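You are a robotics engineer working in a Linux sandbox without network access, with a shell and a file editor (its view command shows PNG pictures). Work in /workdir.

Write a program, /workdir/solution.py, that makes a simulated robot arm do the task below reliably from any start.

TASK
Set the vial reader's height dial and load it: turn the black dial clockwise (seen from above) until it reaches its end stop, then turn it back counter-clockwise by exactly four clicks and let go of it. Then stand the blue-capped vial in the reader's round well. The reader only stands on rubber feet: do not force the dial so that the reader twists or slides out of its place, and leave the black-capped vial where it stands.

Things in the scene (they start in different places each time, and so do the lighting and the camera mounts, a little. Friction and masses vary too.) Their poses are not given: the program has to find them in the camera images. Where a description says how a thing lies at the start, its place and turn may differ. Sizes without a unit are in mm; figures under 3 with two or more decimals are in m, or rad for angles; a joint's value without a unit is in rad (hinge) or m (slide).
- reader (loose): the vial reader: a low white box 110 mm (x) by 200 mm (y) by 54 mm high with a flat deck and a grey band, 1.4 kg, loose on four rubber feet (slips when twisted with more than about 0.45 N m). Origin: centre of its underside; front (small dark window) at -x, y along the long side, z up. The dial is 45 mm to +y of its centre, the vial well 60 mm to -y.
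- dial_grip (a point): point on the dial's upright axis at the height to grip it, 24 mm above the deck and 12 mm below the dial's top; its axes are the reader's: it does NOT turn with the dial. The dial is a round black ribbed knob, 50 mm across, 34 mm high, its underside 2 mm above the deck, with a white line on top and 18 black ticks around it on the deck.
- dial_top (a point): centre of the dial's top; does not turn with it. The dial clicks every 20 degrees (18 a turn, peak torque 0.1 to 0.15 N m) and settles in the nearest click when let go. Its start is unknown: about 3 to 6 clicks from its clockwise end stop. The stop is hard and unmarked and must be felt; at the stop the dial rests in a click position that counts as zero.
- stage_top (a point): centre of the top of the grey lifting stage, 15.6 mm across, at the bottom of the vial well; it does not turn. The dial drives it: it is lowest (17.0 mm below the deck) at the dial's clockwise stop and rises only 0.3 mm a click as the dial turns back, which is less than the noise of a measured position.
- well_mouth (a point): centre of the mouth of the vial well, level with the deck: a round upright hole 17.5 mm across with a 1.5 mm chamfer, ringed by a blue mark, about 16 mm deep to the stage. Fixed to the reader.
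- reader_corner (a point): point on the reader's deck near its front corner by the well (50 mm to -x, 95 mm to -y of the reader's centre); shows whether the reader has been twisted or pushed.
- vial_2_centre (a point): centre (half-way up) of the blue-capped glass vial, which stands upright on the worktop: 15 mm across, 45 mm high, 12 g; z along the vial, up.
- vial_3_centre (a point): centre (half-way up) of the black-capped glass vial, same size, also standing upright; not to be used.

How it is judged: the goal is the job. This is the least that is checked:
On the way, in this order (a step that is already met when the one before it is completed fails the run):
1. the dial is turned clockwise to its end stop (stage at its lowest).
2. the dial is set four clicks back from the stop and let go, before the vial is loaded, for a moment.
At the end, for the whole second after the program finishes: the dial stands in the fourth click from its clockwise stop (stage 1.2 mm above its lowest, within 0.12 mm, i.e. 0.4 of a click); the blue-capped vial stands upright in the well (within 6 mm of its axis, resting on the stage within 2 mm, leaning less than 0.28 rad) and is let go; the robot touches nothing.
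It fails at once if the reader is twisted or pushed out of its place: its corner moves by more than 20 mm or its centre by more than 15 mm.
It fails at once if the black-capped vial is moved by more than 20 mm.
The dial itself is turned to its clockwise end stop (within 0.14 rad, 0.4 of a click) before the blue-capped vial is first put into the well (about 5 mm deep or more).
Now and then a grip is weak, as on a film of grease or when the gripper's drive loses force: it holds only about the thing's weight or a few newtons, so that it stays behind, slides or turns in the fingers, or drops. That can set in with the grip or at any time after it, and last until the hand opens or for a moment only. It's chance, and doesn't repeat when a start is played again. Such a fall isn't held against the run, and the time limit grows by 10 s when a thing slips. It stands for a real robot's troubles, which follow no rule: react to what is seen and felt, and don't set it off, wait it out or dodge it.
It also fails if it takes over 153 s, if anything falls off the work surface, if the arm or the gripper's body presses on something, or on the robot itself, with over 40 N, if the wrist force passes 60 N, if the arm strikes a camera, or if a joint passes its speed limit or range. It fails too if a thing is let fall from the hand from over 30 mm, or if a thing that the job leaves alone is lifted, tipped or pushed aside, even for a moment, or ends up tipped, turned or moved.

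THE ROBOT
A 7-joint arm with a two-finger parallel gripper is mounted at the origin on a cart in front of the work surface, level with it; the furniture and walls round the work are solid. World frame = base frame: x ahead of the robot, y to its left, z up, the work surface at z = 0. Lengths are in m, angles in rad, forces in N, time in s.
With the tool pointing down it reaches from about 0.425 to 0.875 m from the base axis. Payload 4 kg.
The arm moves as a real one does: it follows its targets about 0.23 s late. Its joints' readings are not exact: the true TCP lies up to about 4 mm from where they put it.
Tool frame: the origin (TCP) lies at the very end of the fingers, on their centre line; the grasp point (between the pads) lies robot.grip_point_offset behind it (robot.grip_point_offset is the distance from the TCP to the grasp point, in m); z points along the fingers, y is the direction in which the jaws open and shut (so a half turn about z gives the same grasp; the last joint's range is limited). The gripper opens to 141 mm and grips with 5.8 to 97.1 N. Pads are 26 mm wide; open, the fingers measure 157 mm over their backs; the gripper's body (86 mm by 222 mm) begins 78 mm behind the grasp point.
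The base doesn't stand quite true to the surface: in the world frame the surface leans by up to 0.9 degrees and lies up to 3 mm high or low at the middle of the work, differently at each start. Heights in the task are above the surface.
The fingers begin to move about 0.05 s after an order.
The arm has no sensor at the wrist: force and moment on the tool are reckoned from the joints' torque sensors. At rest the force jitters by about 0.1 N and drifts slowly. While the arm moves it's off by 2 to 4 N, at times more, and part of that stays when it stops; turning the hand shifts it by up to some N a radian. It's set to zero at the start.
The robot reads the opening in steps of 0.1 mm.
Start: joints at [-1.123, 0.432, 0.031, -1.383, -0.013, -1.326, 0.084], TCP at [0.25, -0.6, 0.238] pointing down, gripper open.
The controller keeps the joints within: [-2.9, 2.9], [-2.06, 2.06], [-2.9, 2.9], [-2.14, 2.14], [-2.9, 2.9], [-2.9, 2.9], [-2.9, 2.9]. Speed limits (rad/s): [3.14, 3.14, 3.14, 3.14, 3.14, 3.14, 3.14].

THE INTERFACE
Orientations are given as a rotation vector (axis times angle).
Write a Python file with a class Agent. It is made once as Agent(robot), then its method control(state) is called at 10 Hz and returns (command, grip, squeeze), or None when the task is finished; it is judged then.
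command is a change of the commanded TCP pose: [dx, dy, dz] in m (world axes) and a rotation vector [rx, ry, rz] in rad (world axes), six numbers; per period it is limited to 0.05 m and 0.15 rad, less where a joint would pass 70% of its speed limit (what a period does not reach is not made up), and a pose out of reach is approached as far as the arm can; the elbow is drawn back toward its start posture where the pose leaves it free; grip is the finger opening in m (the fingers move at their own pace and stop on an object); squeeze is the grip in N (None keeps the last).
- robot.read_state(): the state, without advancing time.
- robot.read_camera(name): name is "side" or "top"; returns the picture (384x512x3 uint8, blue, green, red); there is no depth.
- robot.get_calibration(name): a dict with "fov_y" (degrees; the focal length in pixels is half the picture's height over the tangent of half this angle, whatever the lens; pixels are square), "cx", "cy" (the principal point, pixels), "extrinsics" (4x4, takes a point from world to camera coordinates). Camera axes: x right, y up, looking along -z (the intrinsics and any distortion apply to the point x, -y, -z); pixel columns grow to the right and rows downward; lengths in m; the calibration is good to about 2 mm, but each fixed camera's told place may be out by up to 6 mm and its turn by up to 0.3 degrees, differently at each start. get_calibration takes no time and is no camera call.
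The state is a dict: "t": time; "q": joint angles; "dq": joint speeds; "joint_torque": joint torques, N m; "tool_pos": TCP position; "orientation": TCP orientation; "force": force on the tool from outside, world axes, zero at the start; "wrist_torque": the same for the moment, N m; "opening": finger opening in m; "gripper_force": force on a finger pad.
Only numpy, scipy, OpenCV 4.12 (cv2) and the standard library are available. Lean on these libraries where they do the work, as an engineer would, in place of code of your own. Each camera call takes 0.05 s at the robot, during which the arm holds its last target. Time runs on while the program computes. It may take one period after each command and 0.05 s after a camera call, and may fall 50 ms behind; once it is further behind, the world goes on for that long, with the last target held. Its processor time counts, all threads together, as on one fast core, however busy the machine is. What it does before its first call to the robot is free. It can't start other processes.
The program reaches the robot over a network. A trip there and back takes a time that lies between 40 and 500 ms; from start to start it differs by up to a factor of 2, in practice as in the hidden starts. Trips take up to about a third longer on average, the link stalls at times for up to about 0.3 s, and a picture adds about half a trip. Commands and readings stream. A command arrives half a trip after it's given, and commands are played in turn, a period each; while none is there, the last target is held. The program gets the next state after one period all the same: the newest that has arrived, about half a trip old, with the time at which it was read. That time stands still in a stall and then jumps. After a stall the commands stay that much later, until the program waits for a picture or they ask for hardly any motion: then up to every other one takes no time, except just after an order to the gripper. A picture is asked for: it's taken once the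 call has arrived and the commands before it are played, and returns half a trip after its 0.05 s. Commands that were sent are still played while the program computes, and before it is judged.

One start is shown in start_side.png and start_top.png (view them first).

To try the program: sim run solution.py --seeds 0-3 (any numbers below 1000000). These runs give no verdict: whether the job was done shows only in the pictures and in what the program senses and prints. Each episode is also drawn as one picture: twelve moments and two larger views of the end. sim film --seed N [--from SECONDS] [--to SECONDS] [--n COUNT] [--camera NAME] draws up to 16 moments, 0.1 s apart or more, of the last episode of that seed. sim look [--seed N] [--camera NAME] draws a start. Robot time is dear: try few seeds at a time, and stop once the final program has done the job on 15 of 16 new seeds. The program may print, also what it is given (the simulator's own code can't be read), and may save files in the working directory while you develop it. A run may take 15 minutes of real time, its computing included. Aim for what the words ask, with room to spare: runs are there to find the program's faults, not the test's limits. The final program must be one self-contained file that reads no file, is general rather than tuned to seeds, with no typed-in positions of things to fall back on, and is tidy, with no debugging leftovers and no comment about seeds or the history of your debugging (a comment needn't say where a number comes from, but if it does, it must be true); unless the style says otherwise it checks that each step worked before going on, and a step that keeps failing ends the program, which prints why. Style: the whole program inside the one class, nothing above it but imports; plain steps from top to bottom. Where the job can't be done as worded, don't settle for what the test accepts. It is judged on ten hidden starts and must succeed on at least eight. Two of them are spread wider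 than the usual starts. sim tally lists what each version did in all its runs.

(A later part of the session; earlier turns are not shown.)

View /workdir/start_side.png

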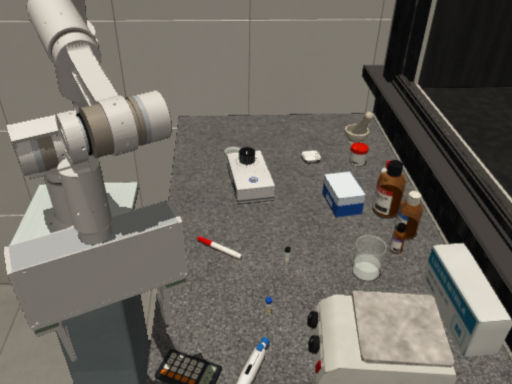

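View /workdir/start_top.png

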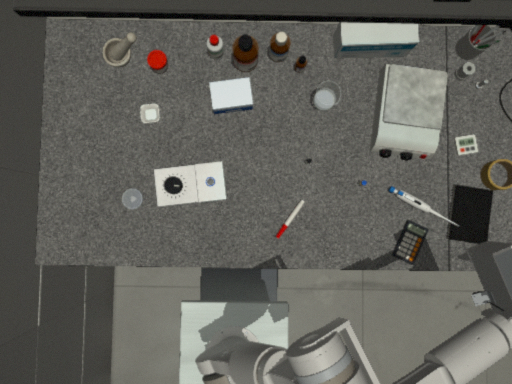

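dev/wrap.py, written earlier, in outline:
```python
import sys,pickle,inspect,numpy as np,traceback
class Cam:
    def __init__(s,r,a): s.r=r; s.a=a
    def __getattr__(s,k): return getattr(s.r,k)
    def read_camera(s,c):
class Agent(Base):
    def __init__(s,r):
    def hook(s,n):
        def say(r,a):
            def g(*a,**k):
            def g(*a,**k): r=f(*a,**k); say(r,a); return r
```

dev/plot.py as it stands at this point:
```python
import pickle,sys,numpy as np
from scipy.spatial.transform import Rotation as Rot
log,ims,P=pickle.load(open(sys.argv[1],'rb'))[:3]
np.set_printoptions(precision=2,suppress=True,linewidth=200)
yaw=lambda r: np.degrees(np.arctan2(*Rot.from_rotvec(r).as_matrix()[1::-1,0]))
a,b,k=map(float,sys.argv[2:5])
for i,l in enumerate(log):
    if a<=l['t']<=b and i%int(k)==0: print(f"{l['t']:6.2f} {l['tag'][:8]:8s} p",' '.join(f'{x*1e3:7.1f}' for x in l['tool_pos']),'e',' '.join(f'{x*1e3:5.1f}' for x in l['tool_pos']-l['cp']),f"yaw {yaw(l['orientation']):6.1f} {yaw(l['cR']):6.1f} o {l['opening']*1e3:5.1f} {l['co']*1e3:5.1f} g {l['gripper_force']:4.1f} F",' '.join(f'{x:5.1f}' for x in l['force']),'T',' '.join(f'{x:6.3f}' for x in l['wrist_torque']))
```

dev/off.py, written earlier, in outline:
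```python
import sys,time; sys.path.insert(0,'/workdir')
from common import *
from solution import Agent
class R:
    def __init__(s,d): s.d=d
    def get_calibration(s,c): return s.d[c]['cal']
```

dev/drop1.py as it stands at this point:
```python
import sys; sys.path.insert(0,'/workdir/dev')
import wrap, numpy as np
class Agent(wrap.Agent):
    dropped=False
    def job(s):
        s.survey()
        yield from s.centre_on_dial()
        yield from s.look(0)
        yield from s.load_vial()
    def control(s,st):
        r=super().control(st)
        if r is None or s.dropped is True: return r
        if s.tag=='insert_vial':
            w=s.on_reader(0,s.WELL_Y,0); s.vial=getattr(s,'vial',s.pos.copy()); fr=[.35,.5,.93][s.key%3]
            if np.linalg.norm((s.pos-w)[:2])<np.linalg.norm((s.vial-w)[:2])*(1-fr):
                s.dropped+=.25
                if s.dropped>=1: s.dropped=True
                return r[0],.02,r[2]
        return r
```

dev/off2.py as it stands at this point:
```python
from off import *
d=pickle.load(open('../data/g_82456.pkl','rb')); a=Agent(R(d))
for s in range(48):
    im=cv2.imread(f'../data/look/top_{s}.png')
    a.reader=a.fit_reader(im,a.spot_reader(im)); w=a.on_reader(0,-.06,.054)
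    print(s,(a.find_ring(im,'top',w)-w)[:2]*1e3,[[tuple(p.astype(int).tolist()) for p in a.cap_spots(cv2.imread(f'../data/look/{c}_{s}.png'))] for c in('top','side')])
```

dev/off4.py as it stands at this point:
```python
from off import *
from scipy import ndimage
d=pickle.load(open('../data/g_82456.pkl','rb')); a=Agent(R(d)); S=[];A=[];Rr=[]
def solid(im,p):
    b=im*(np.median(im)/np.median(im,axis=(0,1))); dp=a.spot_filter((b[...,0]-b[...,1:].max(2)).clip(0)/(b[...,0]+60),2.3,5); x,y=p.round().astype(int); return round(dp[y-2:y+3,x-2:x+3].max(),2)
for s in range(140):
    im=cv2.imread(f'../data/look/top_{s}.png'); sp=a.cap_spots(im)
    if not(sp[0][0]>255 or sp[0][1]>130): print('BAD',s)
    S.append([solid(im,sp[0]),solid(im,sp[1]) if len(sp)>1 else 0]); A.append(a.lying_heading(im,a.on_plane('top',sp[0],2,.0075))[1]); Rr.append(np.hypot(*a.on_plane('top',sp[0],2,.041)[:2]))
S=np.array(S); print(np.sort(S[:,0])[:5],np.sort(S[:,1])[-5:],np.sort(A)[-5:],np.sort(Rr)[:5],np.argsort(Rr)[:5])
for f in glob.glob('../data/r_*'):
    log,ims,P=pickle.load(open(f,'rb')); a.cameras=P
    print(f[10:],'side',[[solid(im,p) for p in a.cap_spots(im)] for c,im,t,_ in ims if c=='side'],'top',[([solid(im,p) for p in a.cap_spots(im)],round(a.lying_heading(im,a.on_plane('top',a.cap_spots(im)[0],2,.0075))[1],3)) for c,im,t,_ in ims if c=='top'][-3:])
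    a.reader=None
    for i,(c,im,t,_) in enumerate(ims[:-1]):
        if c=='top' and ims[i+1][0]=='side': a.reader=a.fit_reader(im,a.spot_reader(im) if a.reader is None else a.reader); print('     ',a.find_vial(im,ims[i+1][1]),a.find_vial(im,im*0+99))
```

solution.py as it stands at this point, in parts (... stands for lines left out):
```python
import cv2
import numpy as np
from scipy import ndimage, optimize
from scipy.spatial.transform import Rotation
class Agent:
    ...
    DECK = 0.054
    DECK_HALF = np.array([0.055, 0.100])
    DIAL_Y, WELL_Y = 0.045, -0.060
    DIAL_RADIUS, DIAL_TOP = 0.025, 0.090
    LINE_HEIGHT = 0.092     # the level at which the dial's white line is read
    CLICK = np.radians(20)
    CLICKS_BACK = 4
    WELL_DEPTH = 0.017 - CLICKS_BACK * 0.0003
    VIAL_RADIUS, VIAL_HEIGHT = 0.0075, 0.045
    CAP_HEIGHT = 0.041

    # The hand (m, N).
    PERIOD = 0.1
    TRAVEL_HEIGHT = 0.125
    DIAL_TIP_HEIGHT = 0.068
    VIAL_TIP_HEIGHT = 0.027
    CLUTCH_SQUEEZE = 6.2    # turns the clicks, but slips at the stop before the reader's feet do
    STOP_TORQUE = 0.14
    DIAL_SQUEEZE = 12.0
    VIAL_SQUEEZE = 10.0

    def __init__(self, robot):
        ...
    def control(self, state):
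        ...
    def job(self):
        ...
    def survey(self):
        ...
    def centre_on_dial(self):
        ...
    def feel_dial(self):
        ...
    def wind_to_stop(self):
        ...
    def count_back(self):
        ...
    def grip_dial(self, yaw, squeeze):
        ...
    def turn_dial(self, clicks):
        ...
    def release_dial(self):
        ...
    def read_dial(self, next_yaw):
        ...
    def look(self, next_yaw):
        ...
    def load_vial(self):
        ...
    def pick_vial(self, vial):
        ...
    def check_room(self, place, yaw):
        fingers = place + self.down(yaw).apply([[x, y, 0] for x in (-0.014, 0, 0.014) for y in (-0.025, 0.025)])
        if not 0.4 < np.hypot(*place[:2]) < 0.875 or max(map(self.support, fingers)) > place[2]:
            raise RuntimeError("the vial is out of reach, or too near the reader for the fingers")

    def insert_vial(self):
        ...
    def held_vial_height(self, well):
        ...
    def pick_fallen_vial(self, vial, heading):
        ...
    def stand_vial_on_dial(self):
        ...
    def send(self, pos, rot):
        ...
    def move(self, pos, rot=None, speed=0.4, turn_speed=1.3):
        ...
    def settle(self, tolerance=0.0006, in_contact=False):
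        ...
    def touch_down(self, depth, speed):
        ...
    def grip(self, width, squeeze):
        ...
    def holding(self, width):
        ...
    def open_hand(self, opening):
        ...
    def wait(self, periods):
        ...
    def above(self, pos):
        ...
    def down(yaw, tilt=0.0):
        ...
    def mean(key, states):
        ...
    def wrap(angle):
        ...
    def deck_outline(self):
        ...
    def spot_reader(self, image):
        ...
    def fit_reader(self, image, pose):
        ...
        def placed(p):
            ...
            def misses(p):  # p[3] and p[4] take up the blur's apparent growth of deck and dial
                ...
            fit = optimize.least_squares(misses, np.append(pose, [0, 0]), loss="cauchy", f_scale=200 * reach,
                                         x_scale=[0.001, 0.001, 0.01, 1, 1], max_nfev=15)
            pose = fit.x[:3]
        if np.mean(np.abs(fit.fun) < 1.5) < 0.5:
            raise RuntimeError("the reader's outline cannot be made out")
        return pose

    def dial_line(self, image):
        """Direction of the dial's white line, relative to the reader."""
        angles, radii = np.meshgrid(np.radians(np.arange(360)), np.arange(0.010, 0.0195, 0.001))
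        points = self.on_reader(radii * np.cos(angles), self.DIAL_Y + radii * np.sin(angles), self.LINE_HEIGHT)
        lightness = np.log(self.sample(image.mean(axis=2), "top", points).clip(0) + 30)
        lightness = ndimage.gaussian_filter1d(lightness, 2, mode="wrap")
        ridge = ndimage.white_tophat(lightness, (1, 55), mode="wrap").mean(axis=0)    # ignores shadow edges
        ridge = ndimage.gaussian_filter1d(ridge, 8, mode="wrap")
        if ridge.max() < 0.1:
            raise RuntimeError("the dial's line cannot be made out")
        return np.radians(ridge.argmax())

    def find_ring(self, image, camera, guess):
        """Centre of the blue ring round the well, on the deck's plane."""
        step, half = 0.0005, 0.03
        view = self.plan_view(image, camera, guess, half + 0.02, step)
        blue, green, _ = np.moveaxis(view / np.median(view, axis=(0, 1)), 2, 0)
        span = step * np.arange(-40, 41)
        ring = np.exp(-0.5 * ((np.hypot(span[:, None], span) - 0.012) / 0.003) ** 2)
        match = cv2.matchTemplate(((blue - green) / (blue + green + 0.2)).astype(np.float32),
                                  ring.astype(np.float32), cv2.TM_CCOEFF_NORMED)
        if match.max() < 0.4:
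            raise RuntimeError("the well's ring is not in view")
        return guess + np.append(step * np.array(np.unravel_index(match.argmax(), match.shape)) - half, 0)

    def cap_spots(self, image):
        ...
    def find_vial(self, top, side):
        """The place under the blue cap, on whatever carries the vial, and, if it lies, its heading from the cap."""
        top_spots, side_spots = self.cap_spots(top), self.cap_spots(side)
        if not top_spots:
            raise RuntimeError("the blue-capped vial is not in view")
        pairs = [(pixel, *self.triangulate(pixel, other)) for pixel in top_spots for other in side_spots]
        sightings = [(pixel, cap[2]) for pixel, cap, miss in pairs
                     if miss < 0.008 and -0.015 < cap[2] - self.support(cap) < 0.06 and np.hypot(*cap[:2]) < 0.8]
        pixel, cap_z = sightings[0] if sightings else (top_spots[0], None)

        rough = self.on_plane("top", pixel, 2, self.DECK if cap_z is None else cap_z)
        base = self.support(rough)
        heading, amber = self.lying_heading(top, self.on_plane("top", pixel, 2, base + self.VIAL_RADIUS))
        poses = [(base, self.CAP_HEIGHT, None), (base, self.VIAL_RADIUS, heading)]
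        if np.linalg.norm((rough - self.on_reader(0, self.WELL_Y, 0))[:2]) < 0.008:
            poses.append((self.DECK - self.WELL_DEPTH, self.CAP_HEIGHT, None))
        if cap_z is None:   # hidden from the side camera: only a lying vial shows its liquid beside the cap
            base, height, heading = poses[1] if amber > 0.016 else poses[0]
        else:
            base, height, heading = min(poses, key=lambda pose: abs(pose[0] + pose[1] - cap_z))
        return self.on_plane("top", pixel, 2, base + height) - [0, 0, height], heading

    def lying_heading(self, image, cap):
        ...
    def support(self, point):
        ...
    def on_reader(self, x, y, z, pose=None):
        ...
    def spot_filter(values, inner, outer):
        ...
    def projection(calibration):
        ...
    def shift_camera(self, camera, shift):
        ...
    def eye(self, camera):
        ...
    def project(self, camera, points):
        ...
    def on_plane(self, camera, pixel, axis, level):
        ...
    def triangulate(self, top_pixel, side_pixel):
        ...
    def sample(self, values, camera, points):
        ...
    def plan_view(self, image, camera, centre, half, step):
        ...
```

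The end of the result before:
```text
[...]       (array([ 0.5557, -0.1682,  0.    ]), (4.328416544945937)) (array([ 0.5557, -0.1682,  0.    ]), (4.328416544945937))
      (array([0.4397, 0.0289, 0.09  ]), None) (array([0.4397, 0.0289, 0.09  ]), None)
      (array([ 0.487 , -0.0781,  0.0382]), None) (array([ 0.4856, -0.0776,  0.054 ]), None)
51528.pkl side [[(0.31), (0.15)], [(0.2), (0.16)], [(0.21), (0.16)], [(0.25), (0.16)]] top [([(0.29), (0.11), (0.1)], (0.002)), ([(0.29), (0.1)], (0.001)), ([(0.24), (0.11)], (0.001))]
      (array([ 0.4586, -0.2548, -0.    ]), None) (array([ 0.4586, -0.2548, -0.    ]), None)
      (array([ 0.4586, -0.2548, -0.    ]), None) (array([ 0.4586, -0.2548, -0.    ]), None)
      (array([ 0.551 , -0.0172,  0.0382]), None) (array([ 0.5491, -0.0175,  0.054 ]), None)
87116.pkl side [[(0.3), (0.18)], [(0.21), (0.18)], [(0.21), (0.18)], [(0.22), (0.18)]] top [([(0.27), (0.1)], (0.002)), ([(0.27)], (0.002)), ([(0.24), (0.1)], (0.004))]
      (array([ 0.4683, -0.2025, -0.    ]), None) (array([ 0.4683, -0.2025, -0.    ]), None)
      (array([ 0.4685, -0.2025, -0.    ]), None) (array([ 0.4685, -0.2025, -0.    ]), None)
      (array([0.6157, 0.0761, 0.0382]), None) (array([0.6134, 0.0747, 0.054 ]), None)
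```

```bash
cd /workdir; python3 - <<'E'
s=open('solution.py').read()
s=s.replace("np.hypot(*cap[:2]) < 0.8]","np.hypot(*cap[:2]) < self.REACH[1]]")
s=s.replace("not 0.4 < np.hypot(*place[:2]) < 0.875","not self.REACH[0] < np.hypot(*place[:2]) < self.REACH[1]")
s=s.replace("    PERIOD = 0.1\n","    PERIOD = 0.1\n    REACH = 0.4, 0.875\n")
open('solution.py','w').write(s)
E
cat solution.py | sed -n 1,400p
cat > dev/drop2.py <<'E'
import sys; sys.path.insert(0,'/workdir/dev')
import wrap, drop1, numpy as np
class Agent(drop1.Agent):
    # whole job; the fingers are loosened part-way through the first clockwise and the first counter-clockwise turn
    job=wrap.Base.job
    n=0
    def turn_dial(s,c):
        s.n+=1
        for i,_ in enumerate(wrap.Base.turn_dial(s,c)):
            if (s.n==1 and i==15) or (c==4 and i==20): s.opening=.053
            yield
    def control(s,st): return wrap.Agent.control(s,st)
E
sim run dev/drop2.py --seeds 73; sim run dev/drop1.py --seeds 14,20 | grep -v "^    0.0"
```

```text
import cv2
import numpy as np
from scipy import ndimage, optimize
from scipy.spatial.transform import Rotation


class Agent:
    """Sets the reader's dial four clicks back from its stop, then loads the blue-capped vial.

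    The steps are generators: every `yield` lets one control period pass.
    """

    # The things (m, rad).
    DECK = 0.054
    DECK_HALF = np.array([0.055, 0.100])
    DIAL_Y, WELL_Y = 0.045, -0.060
    DIAL_RADIUS, DIAL_TOP = 0.025, 0.090
    LINE_HEIGHT = 0.092     # the level at which the dial's white line is read
    CLICK = np.radians(20)
    CLICKS_BACK = 4
    WELL_DEPTH = 0.017 - CLICKS_BACK * 0.0003
    VIAL_RADIUS, VIAL_HEIGHT = 0.0075, 0.045
    CAP_HEIGHT = 0.041

    # The hand (m, N).
    PERIOD = 0.1
    REACH = 0.4, 0.875
    TRAVEL_HEIGHT = 0.125
    DIAL_TIP_HEIGHT = 0.068
    VIAL_TIP_HEIGHT = 0.027
    CLUTCH_SQUEEZE = 6.2    # turns the clicks, but slips at the stop before the reader's feet do
    STOP_TORQUE = 0.14
    DIAL_SQUEEZE = 12.0
    VIAL_SQUEEZE = 10.0

    def __init__(self, robot):
        self.robot = robot
        self.cameras = {name: self.projection(robot.get_calibration(name)) for name in ("top", "side")}
        self.states = []
        self.opening, self.squeeze = 0.1, self.CLUTCH_SQUEEZE
        self.steps = self.job()

    def control(self, state):
        if not self.states:
            self.pos = np.array(state["tool_pos"])
            self.rot = Rotation.from_rotvec(state["orientation"])
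        self.fresh = not self.states or state["t"] > self.states[-1]["t"]
        if self.fresh:
            self.states.append(state)
        self.command = np.zeros(6)
        try:
            next(self.steps)
        except StopIteration:
            print("Done: the dial is set and the vial is loaded.")
            return None
        except RuntimeError as reason:
            print("Gave up:", reason)
            return None
        return self.command, self.opening, self.squeeze

    # ------------------------------------------------------------------ the job

    def job(self):
        self.survey()
        yield from self.centre_on_dial()
        yield from self.wind_to_stop()
        yield from self.count_back()
        yield from self.load_vial()

    def survey(self):
        """Find the reader and its dial's line, and make the two cameras agree on the well."""
        top, side = self.robot.read_camera("top"), self.robot.read_camera("side")
        self.reader = self.fit_reader(top, self.spot_reader(top))
        self.line = self.dial_line(top)
        well = self.on_reader(0, self.WELL_Y, self.DECK)
        self.shift_camera("side", well - self.find_ring(side, "side", well))

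    def centre_on_dial(self):
        """Feel for the dial's axis in two directions, and correct the cameras by what is found."""
        seen = self.on_reader(0, self.DIAL_Y, self.DIAL_TIP_HEIGHT)
        yield from self.move(self.above(seen), self.down(0))
        yield from self.settle()
        felt = seen
        for yaw in (0, np.pi / 2):
            yield from self.move(felt, self.down(yaw), speed=0.15)
            yield from self.settle()
            felt = yield from self.feel_dial()
        error = np.append((felt - seen)[:2], 0)
        for name in self.cameras:
            self.shift_camera(name, error)
        self.reader[:2] += error[:2]

    def feel_dial(self):
        """Close slowly until a pad touches the dial; return the hand's place centred between the jaws."""
        across = self.rot.apply([0, 1, 0])
        self.opening = 0.078
        while self.mean("gripper_force", self.states[-2:]) < 0.1:
            if self.opening < 0.03:
                raise RuntimeError("the fingers did not find the dial")
            self.opening -= 0.0006 * self.fresh
            yield
        first = len(self.states) - 1
        yield from self.open_hand(0.086)
        tightest = first + np.argmin([s["opening"] for s in self.states[first:]])
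        before, touching = self.states[first - 5:first - 2], self.states[first:max(tightest, first + 1)]
        # The touching pad draws the hand towards the dial: the arm first gives way, then feels a force.
        drawn = (self.mean("tool_pos", touching) - self.mean("tool_pos", before)) @ across
        pushed = (self.mean("force", touching) - self.mean("force", before)) @ across
        gap = max(self.mean("opening", touching) / 2 - self.DIAL_RADIUS, 0)
        offset = (self.mean("tool_pos", touching) - self.pos) @ across + np.sign(drawn + 0.0003 * pushed) * gap
        return self.pos + offset * across

    def wind_to_stop(self):
        """Turn clockwise until the dial resists and a fresh, firmer grip cannot move it any further."""
        stroke, squeeze, wound, stalls = 6.25, self.CLUTCH_SQUEEZE, 0, 0
        for _ in range(6):
            testing = stroke < 1
            yield from self.grip_dial(np.pi / 2, squeeze)
            yield from self.turn_dial(-stroke)
            resistance = yield from self.release_dial()
            clicks = -round((yield from self.read_dial(0 if testing else np.pi / 2)))
            wound += clicks
            stalls = stalls + 1 if testing and clicks == 0 else 0
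            if resistance * stalls > self.STOP_TORQUE:
                return
            stroke = 4.25 if wound == 0 or (testing and clicks > 0) else 0.8
            squeeze = min(squeeze + 0.8, 8.0)
        raise RuntimeError("the dial's end stop was not found")

    def count_back(self):
        """Turn back from the stop until the line shows four clicks."""
        to_go = self.CLICKS_BACK
        for tolerance in (0.33, 0.38, 0.4, 0.4):
            yield from self.grip_dial(0, self.DIAL_SQUEEZE)
            yield from self.turn_dial(to_go)
            yield from self.release_dial()
            to_go -= yield from self.read_dial(0)
            if abs(to_go) < tolerance:
                return
        raise RuntimeError("the dial would not stay four clicks from its stop")

    def grip_dial(self, yaw, squeeze):
        place = self.on_reader(0, self.DIAL_Y, self.DIAL_TIP_HEIGHT)
        if np.linalg.norm(place - self.pos) > 0.025:
            yield from self.move(self.above(place), self.down(yaw))
        yield from self.move(place, self.down(yaw), speed=0.12)
        self.opening = 0.06
        yield from self.settle(0.001)
        if not (yield from self.grip(2 * self.DIAL_RADIUS, squeeze)):
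            raise RuntimeError("the fingers did not close on the dial")

    def turn_dial(self, clicks):
        """Turn evenly, sinking a little so that the pads press the reader down rather than lift it."""
        angle = clicks * self.CLICK
        count = int(np.ceil(abs(angle) / np.radians(2.2)))
        for _ in range(count):
            yield from self.send(self.pos - [0, 0, 0.00002], Rotation.from_euler("z", angle / count) * self.rot)

    def release_dial(self):
        """Let go; return the torque that the dial was putting on the resting hand."""
        yield from self.settle(0.005, in_contact=True)
        held = self.mean("wrist_torque", self.states[-3:])[2]
        yield from self.open_hand(0.08)
        yield from self.wait(3)
        return held - self.mean("wrist_torque", self.states[-3:])[2]

    def read_dial(self, next_yaw):
        """Step aside and look; return the clicks turned counter-clockwise since the last look."""
        top = yield from self.look(next_yaw)
        previous, self.line = self.line, self.dial_line(top)
        return self.wrap(self.line - previous) / self.CLICK

    def look(self, next_yaw):
        """Rise, swing to the left of the reader, out of both cameras' way, and take a top picture."""
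        yield from self.move(np.append(self.pos[:2], max(self.pos[2], self.TRAVEL_HEIGHT)), speed=0.2)
        yield from self.move(self.on_reader(0, self.DIAL_Y, 0.15) + [0, 0.17, 0], self.down(next_yaw))
        yield from self.wait(3)
        top = self.robot.read_camera("top")
        self.reader = self.fit_reader(top, self.reader)
        return top

    def load_vial(self):
        """Put the vial into the well and look; if it stayed behind or fell, go on from where it is."""
        vial, heading = self.find_vial(self.robot.read_camera("top"), self.robot.read_camera("side"))
        for _ in range(5):
            if heading is not None:
                if (yield from self.pick_fallen_vial(vial, heading)):
                    yield from self.stand_vial_on_dial()
            elif (yield from self.pick_vial(vial)):
                yield from self.insert_vial()
            yield from self.open_hand(0.036)
            top = yield from self.look(0)
            vial, heading = self.find_vial(top, self.robot.read_camera("side"))
            if np.linalg.norm(vial - self.on_reader(0, self.WELL_Y, self.DECK - self.WELL_DEPTH)) < 0.008:
                if abs(self.wrap(self.dial_line(top) - self.line)) > self.CLICK / 2:
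                    raise RuntimeError("the dial has moved since it was set")
                return
        raise RuntimeError("the vial could not be put into the well")

    def pick_vial(self, vial):
        """Grip the standing vial twice, a quarter turn apart, which centres it under the hand, and lift it."""
        place = vial + [0, 0, self.VIAL_TIP_HEIGHT]
        self.check_room(place, 0)
        self.check_room(place, -np.pi / 2)
        self.opening = 0.036
        yield from self.move(self.above(place), self.down(0))
        yield from self.move(place + [0, 0, 0.035], speed=0.15)
        yield from self.settle(0.0015)
        yield from self.move(place, speed=0.08)
        for yaw in (0, -np.pi / 2):
            yield from self.move(place, self.down(yaw))
            yield from self.settle(0.001)
            if not (yield from self.grip(2 * self.VIAL_RADIUS, self.VIAL_SQUEEZE)):
                return False
            if yaw == 0:
                yield from self.open_hand(0.029)
        yield from self.move(self.above(place), speed=0.15)
        return True

    def check_room(self, place, yaw):
        fingers = place + self.down(yaw).apply([[x, y, 0] for x in (-0.014, 0, 0.014) for y in (-0.025, 0.025)])
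        if not self.REACH[0] < np.hypot(*place[:2]) < self.REACH[1] or max(map(self.support, fingers)) > place[2]:
            raise RuntimeError("the vial is out of reach, or too near the reader for the fingers")

    def insert_vial(self):
        """Lower the vial onto the stage; if it meets the rim, try a little to each side."""
        well = self.on_reader(0, self.WELL_Y, self.DECK)
        hover = well + [0, 0, self.VIAL_TIP_HEIGHT + 0.019]
        yield from self.move(np.append(well[:2], self.pos[2]), speed=0.25)
        for shift in ([0, 0, 0], [0, 1, 0], [0, -1, 0], [1, 0, 0], [-1, 0, 0]):
            yield from self.move(hover + 0.0025 * np.array(shift), speed=0.08)
            yield from self.settle()
            height = yield from self.held_vial_height(well)
            if height is None:
                return
            yield from self.touch_down(min(height + self.WELL_DEPTH + 0.001, self.pos[2] - self.DECK - 0.004), 0.014)
            height = yield from self.held_vial_height(well)
            if height is None or height < -0.007:
                return
            yield from self.move(self.pos + [0, 0, 0.012], speed=0.05)
        raise RuntimeError("the vial does not go into the well")

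    def held_vial_height(self, well):
        """Height of the held vial's foot over the deck, seen from the side; None if the vial has been lost."""
        for _ in range(3):
            if not self.holding(2 * self.VIAL_RADIUS):
                return None
            for pixel in self.cap_spots(self.robot.read_camera("side")):
                x, _, z = self.on_plane("side", pixel, 1, well[1]) - well
                if abs(x) < 0.012 and 0.015 < z < 0.085:
                    return z - self.CAP_HEIGHT
            yield from self.wait(3)
        raise RuntimeError("the vial in the hand cannot be seen over the well")

    def pick_fallen_vial(self, vial, heading):
        """Grip the lying vial from above near its cap, with the cap towards the tool's -x."""
        place = vial + 0.008 * np.array([np.cos(heading), np.sin(heading), 0])
        bearing = np.arctan2(place[1], place[0])
        yaw = bearing + np.clip(self.wrap(heading - bearing), -2.6, 2.6)    # the last joint's range
        self.check_room(place, yaw)
        self.opening = 0.03
        yield from self.move(self.above(place), self.down(yaw / 2), turn_speed=1.6)
        yield from self.move(self.above(place), self.down(yaw), turn_speed=1.6)
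        yield from self.move(place + [0, 0, 0.03], speed=0.15)
        yield from self.settle(0.0015)
        yield from self.move(place + [0, 0, 0.011], speed=0.06)
        yield from self.settle(0.001)
        if not (yield from self.touch_down(0.022, 0.005)):
            raise RuntimeError("the fingers did not find the surface under the fallen vial")
        yield from self.move(self.pos + [0, 0, 0.003])
        yield from self.wait(3)
        held = yield from self.grip(2 * self.VIAL_RADIUS, self.VIAL_SQUEEZE)
        yield from self.move(self.above(place), speed=0.15)
        yield from self.move(self.pos, self.down(bearing + np.clip(yaw - bearing, 0, 2.0)), turn_speed=1.6)
        return held

    def stand_vial_on_dial(self):
        """Swing the hand almost level and stand the vial on the dial, the one flat place high enough for that."""
        place = self.on_reader(0, self.DIAL_Y, self.DIAL_TOP + self.CAP_HEIGHT - 0.008)
        radius, hand, wrist = np.hypot(*place[:2]), 0.45, 0.6   # come from the left, the wrist at a handy radius
        yaw = np.arctan2(place[1], place[0]) + np.arccos((wrist ** 2 - radius ** 2 - hand ** 2) / (2 * radius * hand))
        level = self.down(yaw, tilt=1.45)
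        place = place + level.apply([0, 0, 0.0055])
        yield from self.move(place + [0, 0, 0.07], self.down(yaw), turn_speed=1.6)
        yield from self.move(place + [0, 0, 0.05], level, turn_speed=0.9)
        yield from self.move(place + [0, 0, 0.013], speed=0.08)
        yield from self.settle(0.0015)
        if self.holding(2 * self.VIAL_RADIUS) and not (yield from self.touch_down(0.026, 0.012)):
            raise RuntimeError("the vial did not meet the dial's top")
        yield from self.open_hand(0.05)
        yield from self.move(self.pos + [0, 0, 0.06], speed=0.15)
        yield from self.move(self.pos, self.down(yaw), turn_speed=0.9)

    # ------------------------------------------------------------------ moving

    def send(self, pos, rot):
        self.command = np.append(pos - self.pos, (rot * self.rot.inv()).as_rotvec())
        self.pos, self.rot = pos, rot
        yield

    def move(self, pos, rot=None, speed=0.4, turn_speed=1.3):
        """Move smoothly, on an arc about the base so that the hand stays within reach."""
        start, end = (np.array([np.hypot(p[0], p[1]), np.arctan2(p[1], p[0]), p[2]]) for p in (self.pos, pos))
        start_rot = self.rot
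        turn = np.zeros(3) if rot is None else (rot * start_rot.inv()).as_rotvec()
        duration = 1.5 * max(np.linalg.norm(pos - self.pos) / speed, np.linalg.norm(turn) / turn_speed, 0.001)
        for phase in np.linspace(0, 1, int(np.ceil(duration / self.PERIOD)) + 1)[1:]:
            share = phase * phase * (3 - 2 * phase)
            radius, bearing, z = start + share * (end - start)
            yield from self.send(np.array([radius * np.cos(bearing), radius * np.sin(bearing), z]),
                                 Rotation.from_rotvec(share * turn) * start_rot)

    def settle(self, tolerance=0.0006, in_contact=False):
        """Wait for the arm to arrive. If it rests somewhere else in free air, make up the difference."""
        for _ in range(3):
            for waited in range(35):
                yield
                places = np.array([s["tool_pos"] for s in self.states[-6:]])
                turns = Rotation.from_rotvec([s["orientation"] for s in self.states[-3:]])
                miss = np.linalg.norm(places[-3:] - self.pos, axis=1).max()
                if miss < tolerance and (turns * self.rot.inv()).magnitude().max() < 0.015:
                    return
                if waited > 15 and np.ptp(places, axis=0).max() < 0.0003:
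                    break
            if in_contact or (self.states[-1]["gripper_force"] > 0.1 and not self.holding(2 * self.VIAL_RADIUS)):
                return
            goal = self.pos, self.rot
            self.pos, self.rot = places[-3:].mean(axis=0), turns.mean()
            yield from self.move(*goal, speed=0.1)
        if miss > 0.004:
            raise RuntimeError("the arm does not reach its target")

    def touch_down(self, depth, speed):
        """Go down by at most `depth`, stopping at the height where something pushes back; return whether it did."""
        rest = self.mean("force", self.states[-3:])[2]
        floor = self.pos[2] - depth
        for _ in range(int(depth / speed / self.PERIOD) + 25):
            yield from self.send(np.append(self.pos[:2], max(self.pos[2] - speed * self.PERIOD, floor)), self.rot)
            height = self.states[-1]["tool_pos"][2]
            if self.states[-1]["force"][2] - rest > 5:
                yield from self.send(np.append(self.pos[:2], height), self.rot)
                return True
            if height < floor + 0.0005:
                break
        return False

    def grip(self, width, squeeze):
        """Close gently on a thing of this width; return whether it is held."""
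        self.squeeze = squeeze
        while self.opening > width - 0.009:
            self.opening -= 0.003
            yield
        for _ in range(20):
            yield
            if self.holding(width) and self.states[-1]["gripper_force"] > 0.8 * squeeze:
                break
        return self.holding(width)

    def holding(self, width):
        return abs(self.states[-1]["opening"] - width) < 0.003

    def open_hand(self, opening):
        self.opening = opening
        for _ in range(30):
            yield
            if abs(self.states[-1]["opening"] - opening) < 0.005:
                return
        raise RuntimeError("the hand does not open")

    def wait(self, periods):
        for _ in range(periods):
            yield

    def above(self, pos):
        return np.append(pos[:2], max(self.TRAVEL_HEIGHT, pos[2] + 0.04))

    @staticmethod
    def down(yaw, tilt=0.0):
        return Rotation.from_euler("xyz", [np.pi, tilt, yaw])

    @staticmethod
    def mean(key, states):
        return np.mean([s[key] for s in states], axis=0)

    @staticmethod
    def wrap(angle):
        return (angle + np.pi) % (2 * np.pi) - np.pi

    # ------------------------------------------------------------------ seeing

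    def deck_outline(self):
        """Points along the deck's edge and their outward normals, in the reader's frame."""
        points, normals = [], []
        for axis in (0, 1):
            length = self.DECK_HALF[1 - axis] - 0.008
            for side in (-1, 1):
                normal, along = side * np.eye(3)[axis], np.eye(3)[1 - axis]
                for t in np.arange(-length, length + 0.001, 0.004):
                    points.append(normal * self.DECK_HALF[axis] + along * t + [0, 0, self.DECK])
                    normals.append(normal)
seed 73: ran (125.75 s, 0.06 s of it while the program computed)
  peaks (forces smoothed over 0.04 s; joint_speed as a share of its limit): {'wrist_N': 15.04, 'joint_speed': 0.51}
  printed:
    0.0 fit_reader [0.4411 0.012  0.2472]
    14.7 feel_dial [0.4301 0.0606 0.068 ]
    24.0 feel_dial [0.4301 0.0606 0.068 ]
    24.0 centre_on_dial [0.4411 0.017  0.2472]
    25.2 grip (True, 0.049861, 6.2)
    33.2 release_dial (0.047, 'peak', 0.1, 'dev', array([0.4, 0.4, 0.4]))
    36.6 fit_reader [0.4412 0.017  0.2469]
    36.6 read_dial -1.75  dial_line=253 survey=None turn_dial=-6.25 dial_line=218
    41.2 grip (True, 0.049861, 7.0)
    44.2 release_dial (-0.138, 'peak', 0.14, 'dev', array([0.2, 0.1, 0.2]))
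    46.5 fit_reader [0.4411 0.017  0.2473]
    46.5 read_dial -0.95  turn_dial=-0.8 dial_line=199
    52.4 grip (True, 0.049861, 7.8)
    58.6 release_dial (0.36, 'peak', 0.46, 'dev', array([2.2, 3.3, 1.4]))
    61.2 fit_reader [0.4419 0.0175 0.235 ]
    61.2 read_dial -1.00  turn_dial=-4.25 dial_line=179
    65.8 grip (True, 0.049861, 8.0)
    68.9 release_dial (0.21, 'peak', 0.26, 'dev', array([0.2, 1.5, 0.4]))
    71.1 fit_reader [0.4416 0.0173 0.2352]
    71.1 read_dial 0.05  turn_dial=-0.8 dial_line=180
    75.8 grip (True, 0.049742, 12.0)
    81.8 release_dial (-0.025, 'peak', 0.21, 'dev', array([1.4, 0.5, 2.5]))
    84.3 fit_reader [0.4415 0.0173 0.2359]
    84.3 read_dial 1.90  turn_dial=4 dial_line=218
    88.9 grip (True, 0.049742, 12.0)
    93.3 release_dial (-0.136, 'peak', 0.22, 'dev', array([0.2, 0.2, 0.2]))
    95.0 fit_reader [0.4415 0.0173 0.2358]
    95.0 read_dial 2.05  turn_dial=2.0999999999999996 dial_line=259
    95.0 find_vial (array([ 0.3695, -0.2203, -0.    ]), None)
    104.5 grip (True, 0.014518000000000001, 10.0)
    109.6 grip (True, 0.014518000000000001, 9.9)
    110.6 pick_vial True
    113.9 held_vial_height 0.017210408667439253
    118.1 touch_down False
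    118.1 held_vial_height -0.017395103425508346
    118.1 insert_vial None
    122.4 fit_reader [0.4415 0.0173 0.2361]
    122.4 find_vial (array([ 0.4566, -0.0404,  0.0382]), None)
    Done: the dial is set and the vial is loaded.
    key 94479
seed 73 drawn, picture: /workdir/pics/film_23_73.png
1 run
seed 14: ran (108.05 s, 0.05 s of it while the program computed)
  peaks (forces smoothed over 0.04 s; joint_speed as a share of its limit): {'wrist_N': 22.63, 'joint_speed': 0.48}
  printed:
    14.3 feel_dial [0.4429 0.0189 0.068 ]
    24.3 feel_dial [0.4429 0.0189 0.068 ]
    24.3 centre_on_dial [ 0.4619 -0.0218  0.4361]
    27.0 fit_reader [ 0.4619 -0.0218  0.4366]
    27.0 find_vial (array([ 0.5334, -0.3381, -0.    ]), None)
    36.0 grip (True, 0.014518000000000001, 10.0)
    41.1 grip (True, 0.014518000000000001, 10.0)
    42.1 pick_vial True
    45.6 held_vial_height None
    45.6 insert_vial None
    48.8 fit_reader [ 0.4618 -0.0219  0.437 ]
    48.8 find_vial (array([ 0.5523, -0.1668,  0.    ]), np.float64(4.4331363000655974))
    59.5 touch_down True
    61.0 grip (True, 0.014637, 10.0)
    63.8 pick_fallen_vial True
    74.5 touch_down True
    78.5 stand_vial_on_dial None
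    81.7 fit_reader [ 0.4618 -0.0219  0.4369]
    81.7 find_vial (array([0.4426, 0.0258, 0.09  ]), None)
    88.3 grip (True, 0.014399, 10.0)
    93.4 grip (True, 0.014399, 10.0)
    93.9 pick_vial True
    97.3 held_vial_height 0.011578927398589872
    100.9 touch_down False
    100.9 held_vial_height -0.01681208626482114
    100.9 insert_vial None
    105.1 fit_reader [ 0.4619 -0.0218  0.4363]
    105.1 find_vial (array([ 0.4871, -0.0774,  0.0382]), None)
    Done: the dial is set and the vial is loaded.
    key 65923
seed 20: ran (120.21 s)
  peaks (forces smoothed over 0.04 s; joint_speed as a share of its limit): {'wrist_N': 21.49, 'joint_speed': 0.45}
  printed:
    13.4 feel_dial [0.5643 0.1091 0.068 ]
    23.2 feel_dial [0.5645 0.1091 0.068 ]
    23.2 centre_on_dial [ 0.5576  0.0646 -0.1549]
    25.9 fit_reader [ 0.5576  0.0646 -0.1593]
    25.9 find_vial (array([ 0.5223, -0.4149, -0.    ]), None)
    35.6 grip (True, 0.014518000000000001, 10.0)
    40.7 grip (True, 0.014637, 10.0)
    41.7 pick_vial True
    46.0 held_vial_height None
    46.0 insert_vial None
    49.2 fit_reader [ 0.5576  0.0645 -0.1596]
    49.2 find_vial (array([ 0.5583, -0.1164,  0.    ]), np.float64(1.5009831567151235))
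    59.5 touch_down True
    61.0 grip (True, 0.014637, 10.0)
    62.5 pick_fallen_vial True
    70.0 touch_down True
    74.0 stand_vial_on_dial None
    77.6 fit_reader [ 0.5576  0.0645 -0.1596]
    77.6 find_vial (array([0.5639, 0.1164, 0.09  ]), None)
    83.7 grip (True, 0.014518000000000001, 10.0)
    89.0 grip (True, 0.014399, 10.0)
    89.5 pick_vial True
    92.4 held_vial_height None
    92.4 insert_vial None
    95.6 fit_reader [ 0.5575  0.0645 -0.159 ]
    95.6 find_vial (array([0.5604, 0.1162, 0.09  ]), None)
    102.0 grip (True, 0.014518000000000001, 9.9)
    107.0 grip (True, 0.014399, 10.0)
    107.5 pick_vial True
    110.3 held_vial_height 0.015600091623700768
    113.3 touch_down True
    113.3 held_vial_height -0.011628190801215715
    113.3 insert_vial None
    117.3 fit_reader [ 0.5576  0.0644 -0.1596]
    117.3 find_vial (array([0.549 , 0.0057, 0.0382]), None)
    Done: the dial is set and the vial is loaded.
    key 89087
seed 14 drawn, picture: /workdir/pics/film_25_14.png
seed 20 drawn, picture: /workdir/pics/film_25_20.png
2 run
```

```bash
cd /workdir; python3 dev/plot.py data/r_89087.pkl 112.3 115 2; python3 - <<'E'
import pickle,numpy as np
np.set_printoptions(precision=2,suppress=True)
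for k in (89087,65923,94479):
    log=pickle.load(open(f'/workdir/data/r_{k}.pkl','rb'))[0]; q=np.array([l['q'] for l in log]); print(q.min(0),q.max(0))
s=open('/workdir/solution.py').read()
def between(a,b,new):
    global s
    i=s.index(a); j=s.index(b,i); s=s[:i]+new+s[j:]
def rep(a,b):
    global s
    assert a in s,a
    s=s.replace(a,b)
rep("    VIAL_RADIUS, VIAL_HEIGHT = 0.0075, 0.045\n    CAP_HEIGHT = 0.041\n","    VIAL_RADIUS = 0.0075\n    CAP_HEIGHT = 0.041      # of the middle of the blue that a camera sees, over the vial's foot\n")
rep("    # The hand (m, N).","    # The robot (s, m, N, N m). Tip heights are those of the fingers' ends.")
rep("    STOP_TORQUE = 0.14\n    DIAL_SQUEEZE = 12.0\n    VIAL_SQUEEZE = 10.0\n","    DIAL_SQUEEZE = 12.0\n    VIAL_SQUEEZE = 10.0\n    STOP_TORQUE = 0.14\n")
between('        stroke, squeeze, wound, stalls','    def count_back','''        stroke, wound, stalls = 6.25, 0, 0
        for _ in range(6):
            testing = stroke < 1    # a short push that tries whether this is the stop
            yield from self.grip_dial(np.pi / 2, self.CLUTCH_SQUEEZE + 0.7 * min(stalls + testing, 3))
            yield from self.turn_dial(-stroke)
            resistance = yield from self.release_dial()
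            clicks = -round((yield from self.read_dial(-stroke, 0 if testing else np.pi / 2)))
            wound += clicks
            stalls = stalls + 1 if clicks == 0 else 0
            if testing and resistance * stalls > self.STOP_TORQUE:  # each stall in a row adds to the evidence
                return
            stroke = 4.25 if wound == 0 or (testing and clicks > 0) else 0.8
        raise RuntimeError("the dial's end stop was not found")

''')
rep("to_go -= yield from self.read_dial(0)","to_go -= yield from self.read_dial(to_go, 0)")
between('    def read_dial','    def look','''    def read_dial(self, stroke, next_yaw):
        """Look how many clicks (counter-clockwise) the dial has followed the hand's last stroke."""
        top = yield from self.look(next_yaw)
        previous = self.line
        self.line = self.dial_line(top, previous + stroke / 2 * self.CLICK, (abs(stroke) / 2 + 1.2) * self.CLICK)
        return self.wrap(self.line - previous) / self.CLICK

''')
between('    def dial_line','    def find_ring','''    def dial_line(self, image, expected=0.0, spread=np.pi):
        """Direction of the dial's white line relative to the reader, within `spread` of the expected one."""
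        angles, radii = np.meshgrid(np.radians(np.arange(360)), np.arange(0.010, 0.0195, 0.001))
        points = self.on_reader(radii * np.cos(angles), self.DIAL_Y + radii * np.sin(angles), self.LINE_HEIGHT)
        lightness = np.log(self.sample(image.mean(axis=2), "top", points).clip(0) + 30)
        lightness = ndimage.gaussian_filter1d(lightness, 2, mode="wrap")
        ridges = ndimage.white_tophat(lightness, (1, 55), mode="wrap")  # ignores the edges of shadows
        ridge = stats.hmean(ndimage.gaussian_filter1d(ridges, 8, mode="wrap") + 0.01)   # high only if on every radius
        ridge[np.abs(self.wrap(angles[0] - expected)) > spread] = 0
        if ridge.max() < 0.1:
            raise RuntimeError("the dial's line cannot be made out")
        return np.radians(ridge.argmax())

''')
rep("from scipy import ndimage, optimize","from scipy import ndimage, optimize, stats")
rep('''        for yaw in (0, -np.pi / 2):
            yield from self.move(place, self.down(yaw))
            yield from self.settle(0.001)
            if not (yield from self.grip(2 * self.VIAL_RADIUS, self.VIAL_SQUEEZE)):
                return False
            if yaw == 0:
                yield from self.open_hand(0.029)
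        yield from self.move(self.above(place), speed=0.15)
        return True
''','''        yield from self.settle(0.001)
        if not (yield from self.grip(2 * self.VIAL_RADIUS, self.VIAL_SQUEEZE)):
            return False
        yield from self.open_hand(0.029)
        yield from self.move(place, self.down(-np.pi / 2))
        yield from self.settle(0.001)
        held = yield from self.grip(2 * self.VIAL_RADIUS, self.VIAL_SQUEEZE)
        yield from self.move(self.above(place), speed=0.15)
        return held
''')
open('/workdir/solution.py','w').write(s)
E
cd dev; cat > v8.py <<'E'
from off import *
d=pickle.load(open('../data/g_82456.pkl','rb')); a=Agent(R(d))
import solution; orig=solution.stats.hmean
class S:
    def hmean(s,x): s.v=orig(x); return s.v.copy()
solution.stats=S()
def f(im):
    k=round(np.degrees(a.dial_line(im))); v=solution.stats.v; return k,round(float(v[k]),2),round(float(np.roll(v,-k)[40:-40].max()),2)
for fn in glob.glob('../data/r_*'):
    log,ims,P=pickle.load(open(fn,'rb')); a.cameras=P; a.reader=None; o=[]
    for c,im,t,_ in ims:
        if c!='top': continue
        a.reader=a.fit_reader(im,a.spot_reader(im) if a.reader is None else a.reader); o.append(f(im))
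    print(fn[10:],o)
a=Agent(R(d)); o=[]
for s in range(140):
    im=cv2.imread(f'../data/look/top_{s}.png'); a.reader=a.fit_reader(im,a.spot_reader(im)); o.append(f(im))
print(np.min(o,0),np.max(o,0))
E
python3 v8.py; cat > drop3.py <<'E'
import sys; sys.path.insert(0,'/workdir/dev')
import wrap, drop1, numpy as np
class Agent(drop1.Agent):
    # first try: let the vial fall on the deck; second try: aim 4 mm beside the well
    n=0
    def control(s,st): return wrap.Agent.control(s,st)
    def insert_vial(s):
        s.n+=1
        if s.n==1:
            yield from s.move(s.on_reader(-.012,-.04,.125),speed=.25); yield from s.move(s.on_reader(-.012,-.04,.105),s.down(-np.pi/2,.5)); yield from s.wait(8); yield from s.open_hand(.04)
        else:
            s.reader[1]+=.004; yield from wrap.Base.insert_vial(s)
E
cd ..; sim run dev/drop3.py --seeds 3,5
```

```text
112.38 touch_do p   547.9     5.1    91.2 e  -0.2  -0.1  10.8 yaw  -90.0  -90.0 o  14.4   5.0 g 10.0 F   3.2   0.8   1.8 T  0.105  0.036 -0.205
112.58 touch_do p   547.9     5.1    88.4 e  -0.2  -0.1  10.8 yaw  -90.0  -90.0 o  14.4   5.0 g 10.0 F   2.4   1.1   1.5 T  0.126  0.050 -0.202
112.78 touch_do p   547.9     5.1    85.5 e  -0.2  -0.1  10.7 yaw  -90.0  -90.0 o  14.4   5.0 g 10.0 F   2.8  -0.4   0.8 T  0.011 -0.047 -0.060
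112.98 touch_do p   547.9     5.1    82.6 e  -0.2  -0.1  10.6 yaw  -90.0  -90.0 o  14.4   5.0 g 10.0 F   2.6   1.2   0.7 T  0.087 -0.028 -0.201
113.17 touch_do p   547.8     5.7    81.1 e  -0.2   0.5   0.0 yaw  -89.9  -90.0 o  14.4   5.0 g 10.0 F   1.6   1.6   7.0 T  0.264  0.022 -0.137
114.09          p   546.4     5.1    77.9 e  -1.6  -0.1  -3.2 yaw  -90.0  -90.0 o  14.4  36.0 g 10.0 F   4.0   1.9  -0.4 T  0.226 -0.314 -0.283
114.27          p   547.0     5.0    79.9 e  -1.1  -0.3  -1.1 yaw  -90.0  -90.0 o  14.4  36.0 g 10.0 F   2.6   1.5  -1.2 T  0.145 -0.251 -0.174
114.49          p   547.5     4.9    80.8 e  -0.5  -0.3  -0.3 yaw  -90.0  -90.0 o  16.1  36.0 g  0.0 F   2.5   1.9  -0.1 T  0.085 -0.144 -0.253
114.68          p   547.7     4.7    81.1 e  -0.3  -0.6  -6.8 yaw  -90.0  -90.0 o  34.7  36.0 g  0.0 F   2.5   1.0  -0.2 T  0.058 -0.141 -0.209
114.88          p   547.9     5.0    81.1 e  -0.2  -0.3 -37.0 yaw  -90.0  -90.0 o  35.9  36.0 g  0.0 F   2.2   1.6  -0.4 T  0.071 -0.146 -0.225
[-1.12  0.29 -0.39 -1.97 -1.14 -1.4  -1.86] [ 1.14  0.98  0.31 -1.38  0.21 -0.76  1.81]
[-1.12  0.05 -0.6  -2.11 -0.91 -1.67 -1.62] [ 1.04  0.94  0.31 -1.39  0.23 -0.77  1.6 ]
[-1.12  0.1  -0.89 -2.12 -0.05 -1.32 -1.41] [ 0.87  0.55  0.3  -1.39  0.54 -0.7   1.41]
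43317.pkl [(279, 0.57, 0.03), (280, 0.54, 0.03)]
83153.pkl [(297, 0.47, 0.04), (180, 0.41, 0.03), (181, 0.28, 0.05), (261, 0.51, 0.05), (260, 0.5, 0.04)]
94479.pkl [(253, 0.75, 0.03), (218, 0.66, 0.04), (198, 0.63, 0.05), (179, 0.62, 0.03), (180, 0.61, 0.05), (218, 0.6, 0.03), (259, 0.5, 0.04), (259, 0.53, 0.03), (259, 0.53, 0.03)]
82456.pkl [(291, 0.62, 0.03), (179, 0.64, 0.04), (178, 0.66, 0.05), (258, 0.54, 0.08), (259, 0.57, 0.03)]
89087.pkl [(265, 0.69, 0.05), (264, 0.72, 0.06), (264, 0.69, 0.05), (263, 0.66, 0.06), (263, 0.66, 0.11), (263, 0.66, 0.05), (262, 0.71, 0.06)]
91111.pkl [(261, 0.44, 0.04), (181, 0.44, 0.04), (181, 0.44, 0.03), (261, 0.41, 0.04), (261, 0.39, 0.03)]
1095.pkl [(276, 0.62, 0.03), (276, 0.56, 0.07), (277, 0.56, 0.09), (277, 0.58, 0.08)]
65923.pkl [(279, 0.58, 0.04), (279, 0.61, 0.03), (279, 0.59, 0.03), (279, 0.6, 0.04), (280, 0.6, 0.06), (279, 0.58, 0.03)]
51528.pkl [(247, 0.45, 0.03), (178, 0.36, 0.02), (178, 0.35, 0.02), (257, 0.41, 0.03), (257, 0.41, 0.02)]
87116.pkl [(263, 0.57, 0.06), (181, 0.68, 0.06), (181, 0.71, 0.05), (264, 0.61, 0.06), (264, 0.62, 0.05)]
[242.     0.25   0.02] [302.     0.84   0.09]
seed 3: ran (93.41 s)
  peaks (forces smoothed over 0.04 s; joint_speed as a share of its limit): {'wrist_N': 17.88, 'joint_speed': 0.53}
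  printed:
    0.0 fit_reader [0.5365 0.0336 0.2711]
    13.1 feel_dial [0.5244 0.0831 0.068 ]
    22.1 feel_dial [0.5225 0.0831 0.068 ]
    22.1 centre_on_dial [0.5345 0.0397 0.2711]
    24.9 fit_reader [0.5346 0.0398 0.2712]
    24.9 find_vial (array([ 0.4586, -0.2549, -0.    ]), None)
    32.9 grip (True, 0.014280000000000001, 10.0)
    37.5 grip (True, 0.014280000000000001, 10.2)
    38.4 pick_vial True
    42.1 insert_vial None
    44.5 fit_reader [0.5346 0.0398 0.2714]
    44.5 find_vial (array([ 0.531 , -0.0353,  0.054 ]), np.float64(1.53588974175501))
    54.1 touch_down True
    55.5 grip (True, 0.014637, 10.0)
    56.4 pick_fallen_vial True
    63.5 touch_down True
    67.4 stand_vial_on_dial None
    70.7 fit_reader [0.5345 0.0397 0.2713]
    70.7 find_vial (array([0.5211, 0.09  , 0.09  ]), None)
    76.4 grip (True, 0.014280000000000001, 10.0)
    80.7 grip (True, 0.014399, 10.0)
    81.2 pick_vial True
    83.9 held_vial_height 0.014490199404476461
    87.1 touch_down True
    87.1 held_vial_height -0.011341118766611175
    87.1 insert_vial None
    90.9 fit_reader [0.5345 0.0398 0.2712]
    90.9 find_vial (array([ 0.5746, -0.0566,  0.    ]), np.float64(1.9722220547535925))
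    Gave up: the vial is out of reach, or too near the reader for the fingers
    key 51528
seed 5: stopped at 153.01 s: out of time (153.01 s)
  peaks (forces smoothed over 0.04 s; joint_speed as a share of its limit): {'wrist_N': 32.14, 'joint_speed': 0.51}
  printed:
    0.0 fit_reader [0.503  0.0658 0.0154]
    16.1 feel_dial [0.5023 0.1117 0.068 ]
    26.4 feel_dial [0.5007 0.1117 0.068 ]
    26.4 centre_on_dial [0.5014 0.0667 0.0154]
    29.1 fit_reader [0.5014 0.0667 0.0161]
    29.1 find_vial (array([ 0.5914, -0.3166, -0.    ]), None)
    39.3 grip (True, 0.014161, 10.0)
    44.9 grip (True, 0.014399, 9.9)
    45.9 pick_vial True
    50.4 insert_vial None
    52.9 fit_reader [0.5014 0.0667 0.0162]
    52.9 find_vial (array([ 0.4827, -0.0068,  0.054 ]), np.float64(1.4486232791552935))
    63.7 touch_down True
    65.3 grip (True, 0.014637, 10.0)
    66.2 pick_fallen_vial True
    73.5 touch_down True
    77.7 stand_vial_on_dial None
    81.3 fit_reader [0.5014 0.0667 0.0159]
    81.3 find_vial (array([0.4985, 0.1199, 0.09  ]), None)
    88.7 grip (True, 0.014399, 10.0)
    93.7 grip (True, 0.014518000000000001, 10.0)
    94.2 pick_vial True
    97.2 held_vial_height 0.01997447054151233
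    100.5 touch_down True
    100.5 held_vial_height -0.011240468874703563
    100.5 insert_vial None
    104.8 fit_reader [0.5014 0.0667 0.0159]
    104.8 find_vial (array([ 0.5033, -0.032 ,  0.054 ]), np.float64(1.5882496193148399))
    115.7 touch_down True
    117.3 grip (True, 0.014637, 11.1)
    118.2 pick_fallen_vial True
    125.5 touch_down True
    129.6 stand_vial_on_dial None
    133.2 fit_reader [0.5014 0.0667 0.0166]
    133.2 find_vial (array([0.4986, 0.1201, 0.09  ]), None)
    140.6 grip (True, 0.014518000000000001, 10.0)
    145.6 grip (True, 0.014399, 10.0)
    146.1 pick_vial True
    149.1 held_vial_height 0.019912998911771645
    key 18802
    152.5 touch_down True
seed 3 drawn, picture: /workdir/pics/film_27_3.png
seed 5 drawn, picture: /workdir/pics/film_27_5.png
2 run
```

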